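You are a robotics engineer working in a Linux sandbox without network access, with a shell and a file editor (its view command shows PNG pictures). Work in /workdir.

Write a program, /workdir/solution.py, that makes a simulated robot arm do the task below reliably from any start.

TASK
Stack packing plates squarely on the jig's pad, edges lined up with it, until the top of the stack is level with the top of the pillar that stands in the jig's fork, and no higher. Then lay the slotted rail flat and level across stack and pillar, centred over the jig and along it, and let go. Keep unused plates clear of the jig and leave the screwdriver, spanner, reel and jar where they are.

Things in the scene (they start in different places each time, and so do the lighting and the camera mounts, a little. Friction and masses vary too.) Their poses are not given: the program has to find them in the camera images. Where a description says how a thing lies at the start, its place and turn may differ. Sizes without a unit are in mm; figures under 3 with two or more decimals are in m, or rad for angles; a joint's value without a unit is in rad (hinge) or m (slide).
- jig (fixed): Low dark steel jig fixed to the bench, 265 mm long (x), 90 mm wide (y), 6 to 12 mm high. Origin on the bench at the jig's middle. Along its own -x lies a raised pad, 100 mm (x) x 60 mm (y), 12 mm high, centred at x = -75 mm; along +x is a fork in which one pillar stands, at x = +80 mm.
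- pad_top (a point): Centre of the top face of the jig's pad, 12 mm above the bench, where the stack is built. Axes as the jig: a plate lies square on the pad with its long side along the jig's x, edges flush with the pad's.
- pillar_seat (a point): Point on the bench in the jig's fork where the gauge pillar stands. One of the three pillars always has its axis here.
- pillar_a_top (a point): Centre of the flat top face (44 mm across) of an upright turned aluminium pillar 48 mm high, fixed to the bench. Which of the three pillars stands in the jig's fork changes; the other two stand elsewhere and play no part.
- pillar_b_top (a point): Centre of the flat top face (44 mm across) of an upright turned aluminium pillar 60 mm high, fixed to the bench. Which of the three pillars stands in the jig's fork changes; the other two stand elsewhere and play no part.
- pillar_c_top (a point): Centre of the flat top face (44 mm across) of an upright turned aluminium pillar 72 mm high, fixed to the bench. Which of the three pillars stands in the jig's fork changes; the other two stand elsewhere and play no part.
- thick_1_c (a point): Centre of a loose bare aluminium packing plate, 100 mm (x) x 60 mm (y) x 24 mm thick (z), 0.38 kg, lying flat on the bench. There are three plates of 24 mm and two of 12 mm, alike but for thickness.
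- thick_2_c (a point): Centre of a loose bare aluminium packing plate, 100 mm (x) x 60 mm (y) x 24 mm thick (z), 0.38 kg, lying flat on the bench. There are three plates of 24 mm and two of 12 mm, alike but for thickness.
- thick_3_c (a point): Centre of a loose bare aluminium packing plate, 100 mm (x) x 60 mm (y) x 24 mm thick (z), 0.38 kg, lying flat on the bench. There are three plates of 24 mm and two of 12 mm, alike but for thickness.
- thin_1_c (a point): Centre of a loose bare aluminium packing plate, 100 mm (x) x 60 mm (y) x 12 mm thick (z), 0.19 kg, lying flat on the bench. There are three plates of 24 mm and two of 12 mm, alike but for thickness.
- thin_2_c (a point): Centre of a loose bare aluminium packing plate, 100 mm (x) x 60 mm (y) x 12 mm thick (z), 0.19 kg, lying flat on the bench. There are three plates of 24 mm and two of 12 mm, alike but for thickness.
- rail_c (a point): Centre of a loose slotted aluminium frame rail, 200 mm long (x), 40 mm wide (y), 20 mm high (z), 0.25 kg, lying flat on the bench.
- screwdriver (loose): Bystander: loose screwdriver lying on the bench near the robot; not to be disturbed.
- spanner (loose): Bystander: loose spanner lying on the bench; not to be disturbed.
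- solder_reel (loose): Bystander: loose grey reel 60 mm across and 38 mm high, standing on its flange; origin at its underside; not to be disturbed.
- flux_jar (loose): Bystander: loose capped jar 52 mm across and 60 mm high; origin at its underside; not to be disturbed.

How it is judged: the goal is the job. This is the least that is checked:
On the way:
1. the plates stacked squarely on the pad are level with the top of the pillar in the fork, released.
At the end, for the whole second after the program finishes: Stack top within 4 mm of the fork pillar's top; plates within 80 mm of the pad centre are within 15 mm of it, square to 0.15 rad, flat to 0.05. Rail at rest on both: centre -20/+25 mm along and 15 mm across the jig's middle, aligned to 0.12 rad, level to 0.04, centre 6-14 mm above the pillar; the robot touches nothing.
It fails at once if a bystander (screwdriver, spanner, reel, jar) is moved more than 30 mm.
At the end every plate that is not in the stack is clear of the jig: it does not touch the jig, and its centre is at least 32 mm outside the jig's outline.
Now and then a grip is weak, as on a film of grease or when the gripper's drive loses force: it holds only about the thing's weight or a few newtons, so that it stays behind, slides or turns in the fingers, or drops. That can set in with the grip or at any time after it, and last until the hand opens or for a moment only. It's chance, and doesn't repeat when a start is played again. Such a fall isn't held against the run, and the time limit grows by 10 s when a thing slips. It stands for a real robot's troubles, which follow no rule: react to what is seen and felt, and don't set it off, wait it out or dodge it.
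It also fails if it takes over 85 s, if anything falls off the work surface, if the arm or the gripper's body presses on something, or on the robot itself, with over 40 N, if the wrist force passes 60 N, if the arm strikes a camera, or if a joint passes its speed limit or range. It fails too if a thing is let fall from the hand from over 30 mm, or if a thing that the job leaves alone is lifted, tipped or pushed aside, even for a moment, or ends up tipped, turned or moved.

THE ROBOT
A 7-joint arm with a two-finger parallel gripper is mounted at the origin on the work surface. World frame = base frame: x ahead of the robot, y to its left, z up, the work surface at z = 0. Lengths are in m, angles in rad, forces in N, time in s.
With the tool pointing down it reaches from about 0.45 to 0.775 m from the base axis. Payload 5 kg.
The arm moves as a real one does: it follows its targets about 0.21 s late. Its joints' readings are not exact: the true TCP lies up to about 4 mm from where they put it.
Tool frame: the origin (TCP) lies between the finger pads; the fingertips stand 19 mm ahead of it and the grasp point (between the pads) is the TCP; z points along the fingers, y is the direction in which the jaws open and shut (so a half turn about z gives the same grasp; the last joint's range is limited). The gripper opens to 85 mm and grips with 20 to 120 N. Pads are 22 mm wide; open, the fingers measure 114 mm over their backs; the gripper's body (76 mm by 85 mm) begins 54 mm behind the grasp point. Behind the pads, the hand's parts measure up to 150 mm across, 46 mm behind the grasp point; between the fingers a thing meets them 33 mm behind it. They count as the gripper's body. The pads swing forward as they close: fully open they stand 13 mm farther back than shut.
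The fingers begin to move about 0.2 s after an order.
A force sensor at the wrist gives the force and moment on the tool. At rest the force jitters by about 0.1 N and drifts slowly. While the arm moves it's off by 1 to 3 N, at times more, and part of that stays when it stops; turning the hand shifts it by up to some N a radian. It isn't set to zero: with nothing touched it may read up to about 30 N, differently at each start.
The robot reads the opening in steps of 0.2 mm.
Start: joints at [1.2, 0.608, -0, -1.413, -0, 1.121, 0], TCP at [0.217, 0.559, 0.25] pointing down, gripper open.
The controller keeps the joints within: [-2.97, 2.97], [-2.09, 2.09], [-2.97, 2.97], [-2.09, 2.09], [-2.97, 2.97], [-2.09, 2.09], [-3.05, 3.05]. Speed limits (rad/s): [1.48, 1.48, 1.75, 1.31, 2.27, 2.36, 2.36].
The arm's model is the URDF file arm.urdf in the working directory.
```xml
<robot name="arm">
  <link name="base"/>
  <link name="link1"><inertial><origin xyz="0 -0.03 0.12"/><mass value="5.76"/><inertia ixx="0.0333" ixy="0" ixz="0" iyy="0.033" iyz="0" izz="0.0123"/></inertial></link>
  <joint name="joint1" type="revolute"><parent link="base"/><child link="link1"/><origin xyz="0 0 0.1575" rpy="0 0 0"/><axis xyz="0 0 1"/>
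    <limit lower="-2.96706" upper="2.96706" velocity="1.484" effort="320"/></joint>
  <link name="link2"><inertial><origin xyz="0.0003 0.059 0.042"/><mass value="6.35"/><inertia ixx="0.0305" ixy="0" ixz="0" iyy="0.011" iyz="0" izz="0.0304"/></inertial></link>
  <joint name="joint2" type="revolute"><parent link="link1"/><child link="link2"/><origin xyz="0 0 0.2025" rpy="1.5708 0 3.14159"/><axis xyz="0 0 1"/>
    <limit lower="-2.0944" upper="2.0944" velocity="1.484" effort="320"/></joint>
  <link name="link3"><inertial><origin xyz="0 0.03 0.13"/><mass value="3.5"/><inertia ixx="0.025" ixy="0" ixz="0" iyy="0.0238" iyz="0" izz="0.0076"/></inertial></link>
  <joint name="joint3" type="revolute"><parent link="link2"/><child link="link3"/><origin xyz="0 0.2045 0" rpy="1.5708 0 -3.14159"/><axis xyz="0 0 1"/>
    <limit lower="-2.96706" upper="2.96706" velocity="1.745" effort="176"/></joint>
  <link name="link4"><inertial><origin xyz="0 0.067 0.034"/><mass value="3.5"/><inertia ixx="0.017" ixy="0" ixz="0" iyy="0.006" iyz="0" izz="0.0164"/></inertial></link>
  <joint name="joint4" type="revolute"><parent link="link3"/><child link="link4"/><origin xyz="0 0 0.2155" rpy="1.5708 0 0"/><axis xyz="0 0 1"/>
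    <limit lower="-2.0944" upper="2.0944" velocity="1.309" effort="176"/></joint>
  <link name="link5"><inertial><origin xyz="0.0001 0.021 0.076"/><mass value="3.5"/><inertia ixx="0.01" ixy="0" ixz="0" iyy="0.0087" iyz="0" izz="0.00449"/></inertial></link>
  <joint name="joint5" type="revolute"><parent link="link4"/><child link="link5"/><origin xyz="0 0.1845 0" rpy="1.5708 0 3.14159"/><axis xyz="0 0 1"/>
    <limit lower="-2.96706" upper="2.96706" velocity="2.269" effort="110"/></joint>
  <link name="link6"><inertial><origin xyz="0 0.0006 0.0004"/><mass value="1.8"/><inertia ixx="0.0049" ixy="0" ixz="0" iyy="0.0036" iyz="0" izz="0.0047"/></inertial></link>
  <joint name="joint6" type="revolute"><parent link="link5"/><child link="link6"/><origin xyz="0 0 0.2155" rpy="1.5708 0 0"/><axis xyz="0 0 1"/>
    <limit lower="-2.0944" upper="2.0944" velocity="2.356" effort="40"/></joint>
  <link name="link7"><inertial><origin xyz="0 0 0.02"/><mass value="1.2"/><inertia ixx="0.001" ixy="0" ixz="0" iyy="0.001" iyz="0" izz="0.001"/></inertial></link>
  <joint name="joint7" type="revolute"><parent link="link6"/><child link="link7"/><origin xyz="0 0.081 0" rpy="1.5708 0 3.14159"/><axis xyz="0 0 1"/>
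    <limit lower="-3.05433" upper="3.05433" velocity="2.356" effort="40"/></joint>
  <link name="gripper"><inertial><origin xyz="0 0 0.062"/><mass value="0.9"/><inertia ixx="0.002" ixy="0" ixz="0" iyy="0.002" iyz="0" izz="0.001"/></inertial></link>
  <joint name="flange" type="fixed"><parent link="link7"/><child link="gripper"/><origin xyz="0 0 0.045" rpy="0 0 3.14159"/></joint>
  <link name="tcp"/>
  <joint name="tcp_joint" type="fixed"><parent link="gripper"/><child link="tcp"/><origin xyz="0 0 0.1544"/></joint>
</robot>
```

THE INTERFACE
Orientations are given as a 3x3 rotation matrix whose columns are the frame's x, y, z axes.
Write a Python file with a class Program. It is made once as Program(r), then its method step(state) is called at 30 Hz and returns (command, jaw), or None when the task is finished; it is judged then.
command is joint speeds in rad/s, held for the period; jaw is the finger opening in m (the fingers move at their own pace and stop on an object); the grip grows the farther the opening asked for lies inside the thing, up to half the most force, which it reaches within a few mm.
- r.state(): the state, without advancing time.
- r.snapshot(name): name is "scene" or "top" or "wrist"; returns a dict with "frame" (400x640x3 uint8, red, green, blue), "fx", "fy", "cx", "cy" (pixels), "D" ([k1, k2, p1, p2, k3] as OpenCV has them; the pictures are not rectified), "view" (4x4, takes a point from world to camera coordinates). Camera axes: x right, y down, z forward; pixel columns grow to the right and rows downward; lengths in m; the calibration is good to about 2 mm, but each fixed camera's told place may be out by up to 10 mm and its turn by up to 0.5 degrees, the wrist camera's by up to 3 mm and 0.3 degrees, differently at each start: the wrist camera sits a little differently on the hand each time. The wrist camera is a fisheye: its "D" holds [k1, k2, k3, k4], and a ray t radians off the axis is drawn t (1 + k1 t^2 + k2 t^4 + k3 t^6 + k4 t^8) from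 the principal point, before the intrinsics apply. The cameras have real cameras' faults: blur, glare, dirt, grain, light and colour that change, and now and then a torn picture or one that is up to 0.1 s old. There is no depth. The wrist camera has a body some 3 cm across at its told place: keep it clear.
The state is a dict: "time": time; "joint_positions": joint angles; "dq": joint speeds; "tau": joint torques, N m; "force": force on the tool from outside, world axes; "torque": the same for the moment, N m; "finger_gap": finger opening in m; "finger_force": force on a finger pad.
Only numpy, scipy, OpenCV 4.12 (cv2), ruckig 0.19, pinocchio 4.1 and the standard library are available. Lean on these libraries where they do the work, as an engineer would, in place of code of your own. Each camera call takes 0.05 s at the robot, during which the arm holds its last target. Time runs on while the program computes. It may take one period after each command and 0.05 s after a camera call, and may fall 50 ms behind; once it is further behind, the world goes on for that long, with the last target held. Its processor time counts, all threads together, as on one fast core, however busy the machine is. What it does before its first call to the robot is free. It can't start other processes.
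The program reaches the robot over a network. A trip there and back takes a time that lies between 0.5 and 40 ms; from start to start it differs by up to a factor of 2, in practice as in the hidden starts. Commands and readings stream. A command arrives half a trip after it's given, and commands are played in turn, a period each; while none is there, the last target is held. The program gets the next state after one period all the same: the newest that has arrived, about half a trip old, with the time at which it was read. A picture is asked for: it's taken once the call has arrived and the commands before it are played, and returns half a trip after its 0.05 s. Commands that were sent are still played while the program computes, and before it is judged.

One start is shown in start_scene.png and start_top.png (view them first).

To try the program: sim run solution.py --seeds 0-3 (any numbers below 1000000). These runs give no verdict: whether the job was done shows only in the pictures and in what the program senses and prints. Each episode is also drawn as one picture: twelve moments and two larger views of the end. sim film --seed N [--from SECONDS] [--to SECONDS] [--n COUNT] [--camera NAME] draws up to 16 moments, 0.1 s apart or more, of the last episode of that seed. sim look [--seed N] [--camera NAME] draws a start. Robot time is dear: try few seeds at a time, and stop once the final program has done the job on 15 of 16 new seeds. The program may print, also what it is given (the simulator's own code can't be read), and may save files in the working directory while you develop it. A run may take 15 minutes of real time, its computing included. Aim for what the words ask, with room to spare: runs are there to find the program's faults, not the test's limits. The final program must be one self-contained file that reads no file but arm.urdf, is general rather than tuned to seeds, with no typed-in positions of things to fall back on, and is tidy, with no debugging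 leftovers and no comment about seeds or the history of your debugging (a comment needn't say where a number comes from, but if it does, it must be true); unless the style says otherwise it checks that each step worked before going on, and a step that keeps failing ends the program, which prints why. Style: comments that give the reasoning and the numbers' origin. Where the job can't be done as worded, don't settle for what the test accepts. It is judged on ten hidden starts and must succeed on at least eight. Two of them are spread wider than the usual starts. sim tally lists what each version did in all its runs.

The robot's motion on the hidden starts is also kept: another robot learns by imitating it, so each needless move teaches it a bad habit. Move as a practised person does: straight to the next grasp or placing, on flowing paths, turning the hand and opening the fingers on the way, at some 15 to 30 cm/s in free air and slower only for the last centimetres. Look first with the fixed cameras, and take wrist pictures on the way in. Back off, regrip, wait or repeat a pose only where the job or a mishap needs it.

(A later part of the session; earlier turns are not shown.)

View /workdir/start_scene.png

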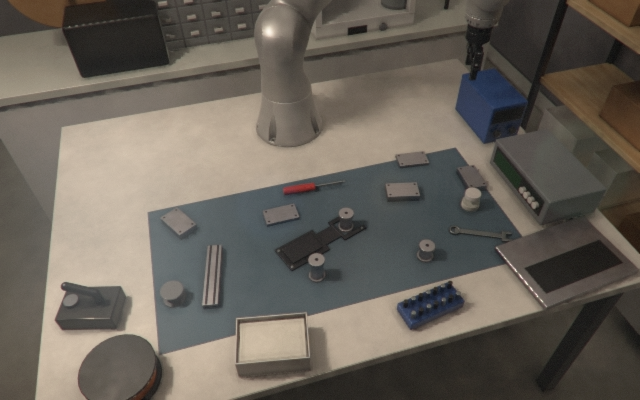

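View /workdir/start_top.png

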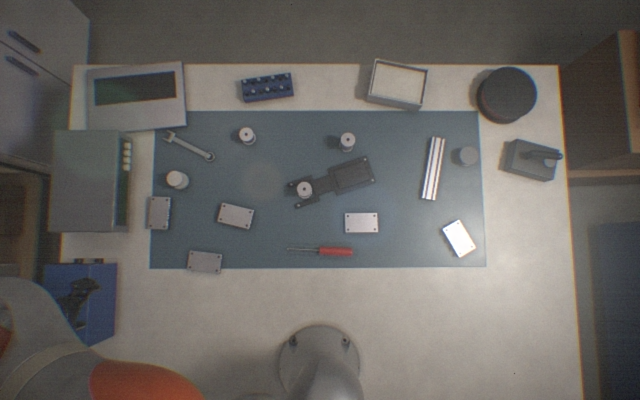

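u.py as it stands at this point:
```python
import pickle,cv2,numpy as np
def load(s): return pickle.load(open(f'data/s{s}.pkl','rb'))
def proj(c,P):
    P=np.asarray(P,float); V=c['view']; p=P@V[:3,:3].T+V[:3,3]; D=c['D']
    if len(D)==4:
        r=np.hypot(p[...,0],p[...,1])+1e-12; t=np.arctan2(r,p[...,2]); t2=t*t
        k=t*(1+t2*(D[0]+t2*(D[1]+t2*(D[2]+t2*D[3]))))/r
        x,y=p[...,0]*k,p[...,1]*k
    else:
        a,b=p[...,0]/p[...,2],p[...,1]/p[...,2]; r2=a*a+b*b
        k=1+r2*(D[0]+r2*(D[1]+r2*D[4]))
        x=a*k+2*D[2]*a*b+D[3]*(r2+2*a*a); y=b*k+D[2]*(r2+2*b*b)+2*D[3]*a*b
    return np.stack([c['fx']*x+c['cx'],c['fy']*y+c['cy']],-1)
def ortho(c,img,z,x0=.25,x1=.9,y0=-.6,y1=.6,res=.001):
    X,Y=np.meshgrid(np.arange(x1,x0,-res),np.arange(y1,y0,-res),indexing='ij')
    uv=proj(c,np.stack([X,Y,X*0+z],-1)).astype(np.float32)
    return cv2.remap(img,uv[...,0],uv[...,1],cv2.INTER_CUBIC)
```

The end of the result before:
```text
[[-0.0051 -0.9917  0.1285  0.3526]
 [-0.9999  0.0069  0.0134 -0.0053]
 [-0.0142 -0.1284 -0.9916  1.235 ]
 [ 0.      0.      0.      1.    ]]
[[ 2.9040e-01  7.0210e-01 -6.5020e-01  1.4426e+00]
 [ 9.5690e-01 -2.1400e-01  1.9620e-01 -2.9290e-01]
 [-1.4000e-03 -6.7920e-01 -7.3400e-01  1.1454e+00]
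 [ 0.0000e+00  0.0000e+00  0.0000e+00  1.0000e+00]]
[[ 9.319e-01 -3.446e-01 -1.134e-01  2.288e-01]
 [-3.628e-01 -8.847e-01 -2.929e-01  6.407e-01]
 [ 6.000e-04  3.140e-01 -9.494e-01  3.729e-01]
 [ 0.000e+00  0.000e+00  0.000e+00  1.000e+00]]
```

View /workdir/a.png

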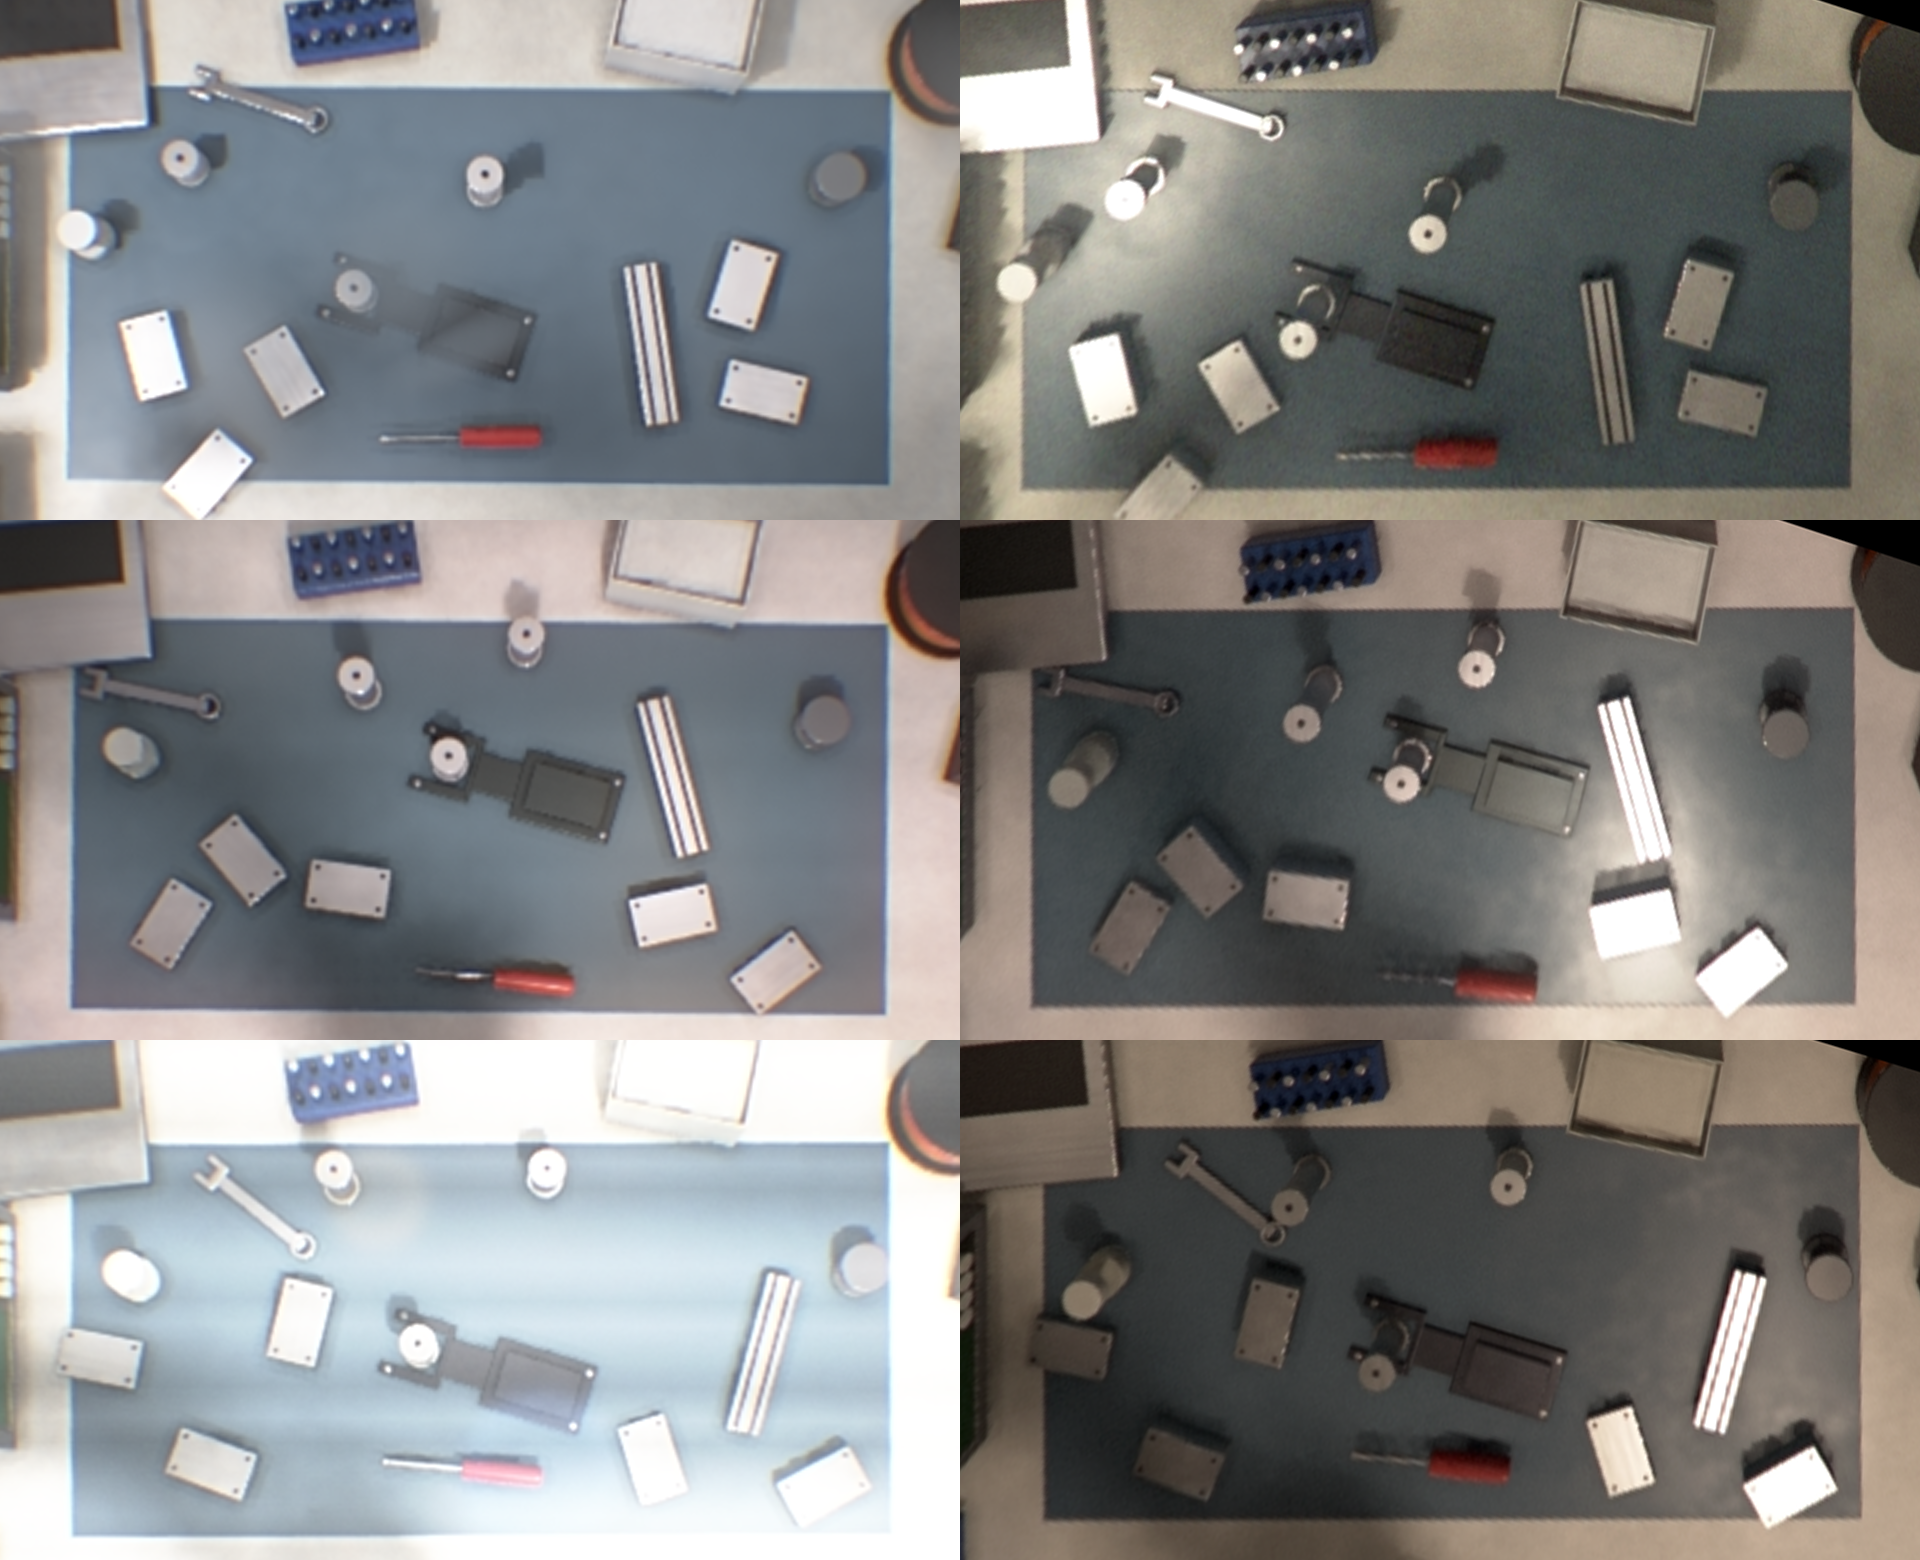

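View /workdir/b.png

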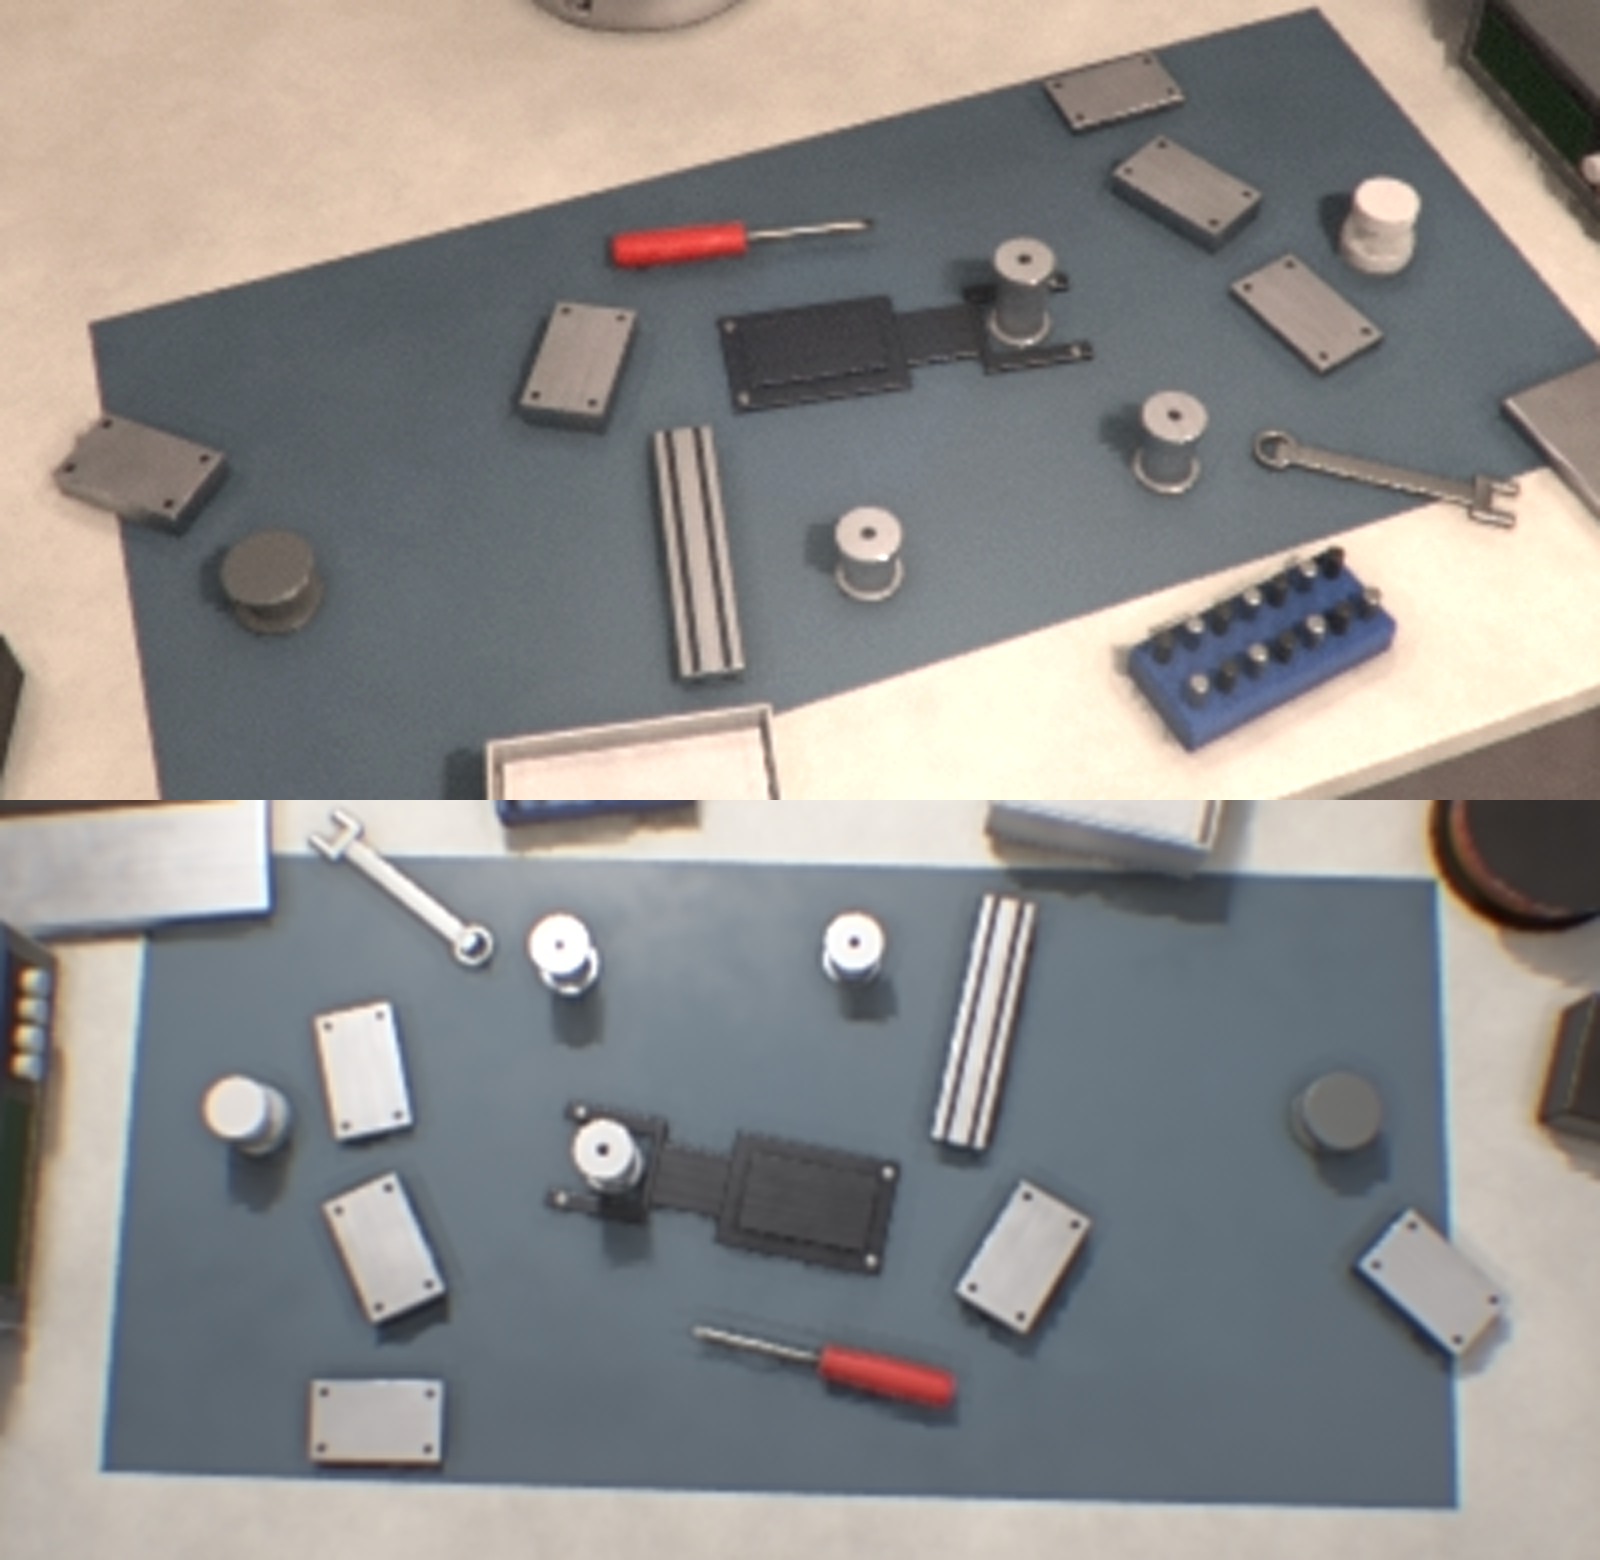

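```bash
cd /workdir; cat > p1.py <<'E'
from u import *
import time
cv2.setNumThreads(1)
def poly(c,closed=True,step=4):
    c=np.array(c,float);P=[];N=[]
    for a,b in zip(c,np.roll(c,-1,0)) if closed else zip(c[:-1],c[1:]):
        L=np.linalg.norm(b-a);n=max(1,int(L/step));t=(np.arange(n)+.5)/n
        P.append(a+t[:,None]*(b-a));N.append(np.full(n,np.arctan2(-(b-a)[0],(b-a)[1])))
    return np.c_[np.vstack(P)/1000,np.concatenate(N)]
def rect(a,b): return poly([(-a,-b),(a,-b),(a,b),(-a,b)])
def circ(x,y,r,n):
    t=np.arange(n)*2*np.pi/n; return np.c_[(x+r*np.cos(t))/1000,(y+r*np.sin(t))/1000,t]
PL=np.vstack([rect(50,30)]+[circ(41*i,21*j,3.5,6) for i in(-1,1) for j in(-1,1)])
RA=np.vstack([rect(100,20)]+[poly([(-100,y),(100,y)],False,8) for y in(-13,-7,7,13)])
PI=np.vstack([circ(0,0,22,32),circ(0,0,4.5,12)])
h=[(-138,-45),(-15,-45),(-15,-25),(37,-25),(37,-45),(125,-45),(125,-30),(52,-30)]
JG=np.vstack([poly(h[::-1]+[(x,-y) for x,y in h],False),rect(50,30)+[-.075,0,0]])
def field(c,im,z,res,box=(.15,.9,-.65,.65)):
    X,Y=np.meshgrid(np.arange(box[0],box[1],res),np.arange(box[2],box[3],res))
    uv=proj(c,np.stack([X,Y,X*0+z],-1)).astype(np.float32)
    o=cv2.remap(np.sqrt(im.astype(np.float32)+4),uv[...,0],uv[...,1],cv2.INTER_LINEAR,borderMode=cv2.BORDER_REPLICATE)
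    gx=cv2.Sobel(o,-1,1,0);gy=cv2.Sobel(o,-1,0,1)
    a=(gx*gx-gy*gy).sum(2);b=(2*gx*gy).sum(2);m=(gx*gx+gy*gy).sum(2)
    k=m+4*np.median(m)+0.5*cv2.blur(m,(7,7))
    return np.dstack([a/k,b/k]),o
def scan(F,M,yaws,res):
    R=int(np.hypot(M[:,0],M[:,1]).max()/res)+2
    best=np.full(F.shape[:2],-1,np.float32);arg=best*0
    Fp=cv2.copyMakeBorder(F,R,R,R,R,cv2.BORDER_CONSTANT)
    for y in yaws:
        p=(M[:,0]+1j*M[:,1])*np.exp(1j*y)/res+R*(1+1j)
        T=np.zeros((2*R+1,2*R+1,2),np.float32)
        w=np.c_[np.cos(2*(M[:,2]+y)),np.sin(2*(M[:,2]+y))]/len(M)
        i,j=p.imag.astype(int),p.real.astype(int);fi,fj=p.imag-i,p.real-j
        for di in(0,1):
            for dj in(0,1): np.add.at(T,(i+di,j+dj),w*(np.abs(1-di-fi)*np.abs(1-dj-fj))[:,None])
        s=cv2.matchTemplate(Fp,T,cv2.TM_CCORR)
        arg[s>best]=y;best=np.maximum(best,s)
    return best,arg
def peaks(b,a,n,res,rad):
    b=b.copy();o=[]
    for k in range(n):
        _,v,_,(j,i)=cv2.minMaxLoc(b);o.append((.15+j*res,-.65+i*res,float(a[i,j]),v));cv2.circle(b,(j,i),int(rad/res),-1,-1)
    return o
if __name__=='__main__':
  res=.0025;out={}
  for s in range(16):
    d=load(s)
    for c in('top','scene'):
        t=time.process_time()
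        im=np.median([k['frame'] for k in d[c]],0)
        txt=''
        for nm,M,z,ya,n,rad in(('pl',PL,.018,np.arange(0,np.pi,np.pi/30),8,.05),('ra',RA,.02,np.arange(0,np.pi,np.pi/60),2,.1),('pi',PI,.06,[0],5,.03),('jg',JG,.006,np.arange(0,2*np.pi,np.pi/45),2,.1)):
            F,o=field(d[c][0],im,z,res)
            pk=peaks(*scan(F,M,ya,res),n,res,rad);out[s,c,nm]=pk
            txt+=' '+nm+' '+' '.join('%.2f'%p[3] for p in pk)
        print(s,c[:3],txt,np.round(out[s,c,'jg'][0][:3],2),'%.2f'%(time.process_time()-t))
  pickle.dump(out,open('det.pkl','wb'))
E
python3 p1.py
```

```text
0 top  pl 0.70 0.68 0.67 0.62 0.57 0.34 0.34 0.33 ra 0.66 0.45 pi 0.79 0.75 0.74 0.51 0.33 jg 0.37 0.34 [0.59 0.6  3.14] 2.25
0 sce  pl 0.66 0.65 0.64 0.47 0.39 0.34 0.33 0.33 ra 0.63 0.32 pi 0.79 0.77 0.54 0.50 0.34 jg 0.28 0.26 [0.48 0.08 1.26] 2.25
1 top  pl 0.63 0.63 0.61 0.60 0.57 0.43 0.37 0.36 ra 0.72 0.49 pi 0.77 0.65 0.61 0.48 0.31 jg 0.44 0.32 [0.45 0.01 1.54] 2.24
1 sce  pl 0.61 0.60 0.59 0.56 0.56 0.37 0.37 0.36 ra 0.69 0.39 pi 0.78 0.77 0.75 0.58 0.30 jg 0.33 0.32 [0.59 0.54 3.14] 2.23
2 top  pl 0.68 0.66 0.64 0.63 0.51 0.36 0.36 0.32 ra 0.61 0.43 pi 0.74 0.73 0.64 0.55 0.38 jg 0.45 0.30 [ 0.45 -0.03  1.33] 2.11
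2 sce  pl 0.69 0.64 0.58 0.51 0.51 0.36 0.36 0.35 ra 0.61 0.41 pi 0.75 0.73 0.60 0.57 0.43 jg 0.41 0.36 [ 0.44 -0.02  1.33] 2.16
3 top  pl 0.66 0.65 0.64 0.63 0.62 0.41 0.37 0.34 ra 0.64 0.47 pi 0.77 0.75 0.67 0.51 0.37 jg 0.45 0.34 [ 0.5  -0.01  1.68] 2.23
3 sce  pl 0.64 0.64 0.55 0.45 0.38 0.37 0.34 0.32 ra 0.68 0.39 pi 0.77 0.74 0.58 0.52 0.34 jg 0.34 0.28 [0.51 0.   1.68] 2.21
4 top  pl 0.69 0.64 0.62 0.60 0.58 0.40 0.37 0.35 ra 0.72 0.50 pi 0.74 0.73 0.61 0.51 0.39 jg 0.45 0.34 [ 0.58 -0.04  1.33] 2.22
4 sce  pl 0.60 0.58 0.56 0.46 0.41 0.36 0.36 0.36 ra 0.64 0.39 pi 0.80 0.78 0.77 0.53 0.37 jg 0.35 0.30 [0.57 0.55 3.14] 2.21
5 top  pl 0.65 0.65 0.64 0.64 0.60 0.42 0.34 0.34 ra 0.68 0.46 pi 0.76 0.73 0.54 0.48 0.38 jg 0.42 0.37 [ 0.58 -0.01  1.4 ] 2.23
5 sce  pl 0.66 0.64 0.61 0.59 0.53 0.34 0.33 0.31 ra 0.64 0.38 pi 0.78 0.70 0.57 0.55 0.35 jg 0.31 0.29 [ 0.58 -0.02  1.4 ] 2.15
6 top  pl 0.67 0.66 0.62 0.61 0.51 0.38 0.34 0.31 ra 0.69 0.44 pi 0.75 0.71 0.62 0.31 0.29 jg 0.35 0.32 [ 0.57 -0.1   1.47] 2.19
6 sce  pl 0.67 0.64 0.62 0.59 0.53 0.34 0.33 0.33 ra 0.69 0.37 pi 0.78 0.76 0.75 0.35 0.34 jg 0.34 0.32 [0.58 0.54 3.14] 2.22
7 top  pl 0.71 0.70 0.64 0.62 0.57 0.36 0.35 0.32 ra 0.68 0.47 pi 0.76 0.71 0.71 0.55 0.42 jg 0.41 0.39 [0.52 0.05 1.4 ] 2.22
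7 sce  pl 0.70 0.66 0.60 0.53 0.49 0.38 0.37 0.36 ra 0.70 0.38 pi 0.76 0.76 0.73 0.51 0.34 jg 0.34 0.32 [0.57 0.56 3.14] 2.20
8 top  pl 0.67 0.66 0.61 0.60 0.60 0.38 0.33 0.33 ra 0.69 0.54 pi 0.76 0.75 0.67 0.47 0.32 jg 0.43 0.33 [ 0.56 -0.01  1.75] 2.26
8 sce  pl 0.61 0.58 0.55 0.52 0.46 0.37 0.34 0.34 ra 0.70 0.45 pi 0.74 0.73 0.64 0.46 0.32 jg 0.42 0.34 [ 0.57 -0.01  1.75] 2.26
9 top  pl 0.64 0.62 0.60 0.56 0.48 0.32 0.32 0.32 ra 0.65 0.44 pi 0.76 0.75 0.73 0.35 0.35 jg 0.41 0.31 [ 0.42 -0.09  1.33] 2.20
9 sce  pl 0.65 0.64 0.62 0.58 0.57 0.34 0.33 0.33 ra 0.63 0.42 pi 0.79 0.77 0.77 0.53 0.34 jg 0.34 0.32 [ 0.41 -0.09  1.33] 2.24
10 top  pl 0.67 0.67 0.66 0.65 0.55 0.37 0.34 0.34 ra 0.72 0.47 pi 0.77 0.72 0.69 0.39 0.27 jg 0.44 0.36 [ 0.52 -0.04  1.33] 2.19
10 sce  pl 0.68 0.67 0.59 0.55 0.55 0.35 0.33 0.33 ra 0.72 0.37 pi 0.80 0.78 0.77 0.41 0.32 jg 0.34 0.27 [ 0.53 -0.03  1.33] 2.13
11 top  pl 0.63 0.62 0.60 0.53 0.52 0.34 0.34 0.33 ra 0.65 0.45 pi 0.71 0.66 0.62 0.39 0.33 jg 0.40 0.34 [ 0.49 -0.    1.26] 2.21
11 sce  pl 0.67 0.60 0.57 0.57 0.53 0.38 0.36 0.33 ra 0.68 0.37 pi 0.78 0.74 0.71 0.54 0.33 jg 0.33 0.32 [0.5  0.55 0.  ] 2.16
12 top  pl 0.63 0.63 0.58 0.58 0.48 0.37 0.37 0.36 ra 0.60 0.48 pi 0.78 0.77 0.70 0.51 0.34 jg 0.48 0.32 [0.52 0.09 1.75] 2.31
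12 sce  pl 0.58 0.57 0.54 0.52 0.48 0.34 0.34 0.34 ra 0.62 0.39 pi 0.76 0.76 0.75 0.42 0.37 jg 0.41 0.30 [0.53 0.08 1.75] 2.19
13 top  pl 0.63 0.60 0.52 0.50 0.45 0.35 0.33 0.33 ra 0.72 0.38 pi 0.75 0.74 0.71 0.58 0.35 jg 0.33 0.33 [0.55 0.6  0.  ] 2.21
13 sce  pl 0.63 0.62 0.55 0.54 0.49 0.36 0.34 0.33 ra 0.62 0.39 pi 0.76 0.70 0.69 0.51 0.34 jg 0.33 0.29 [0.51 0.1  1.4 ] 2.24
14 top  pl 0.66 0.65 0.61 0.54 0.52 0.34 0.33 0.31 ra 0.70 0.51 pi 0.76 0.73 0.64 0.42 0.35 jg 0.37 0.34 [ 0.39 -0.41  4.82] 2.19
14 sce  pl 0.62 0.51 0.40 0.39 0.36 0.35 0.33 0.33 ra 0.62 0.33 pi 0.66 0.48 0.41 0.37 0.31 jg 0.34 0.29 [0.57 0.57 3.14] 2.27
15 top  pl 0.68 0.67 0.66 0.61 0.56 0.38 0.35 0.34 ra 0.53 0.43 pi 0.78 0.74 0.72 0.50 0.39 jg 0.39 0.30 [0.57 0.02 1.26] 2.19
15 sce  pl 0.66 0.64 0.50 0.46 0.39 0.38 0.36 0.35 ra 0.66 0.40 pi 0.76 0.70 0.66 0.35 0.34 jg 0.34 0.34 [0.58 0.55 3.14] 2.22
```

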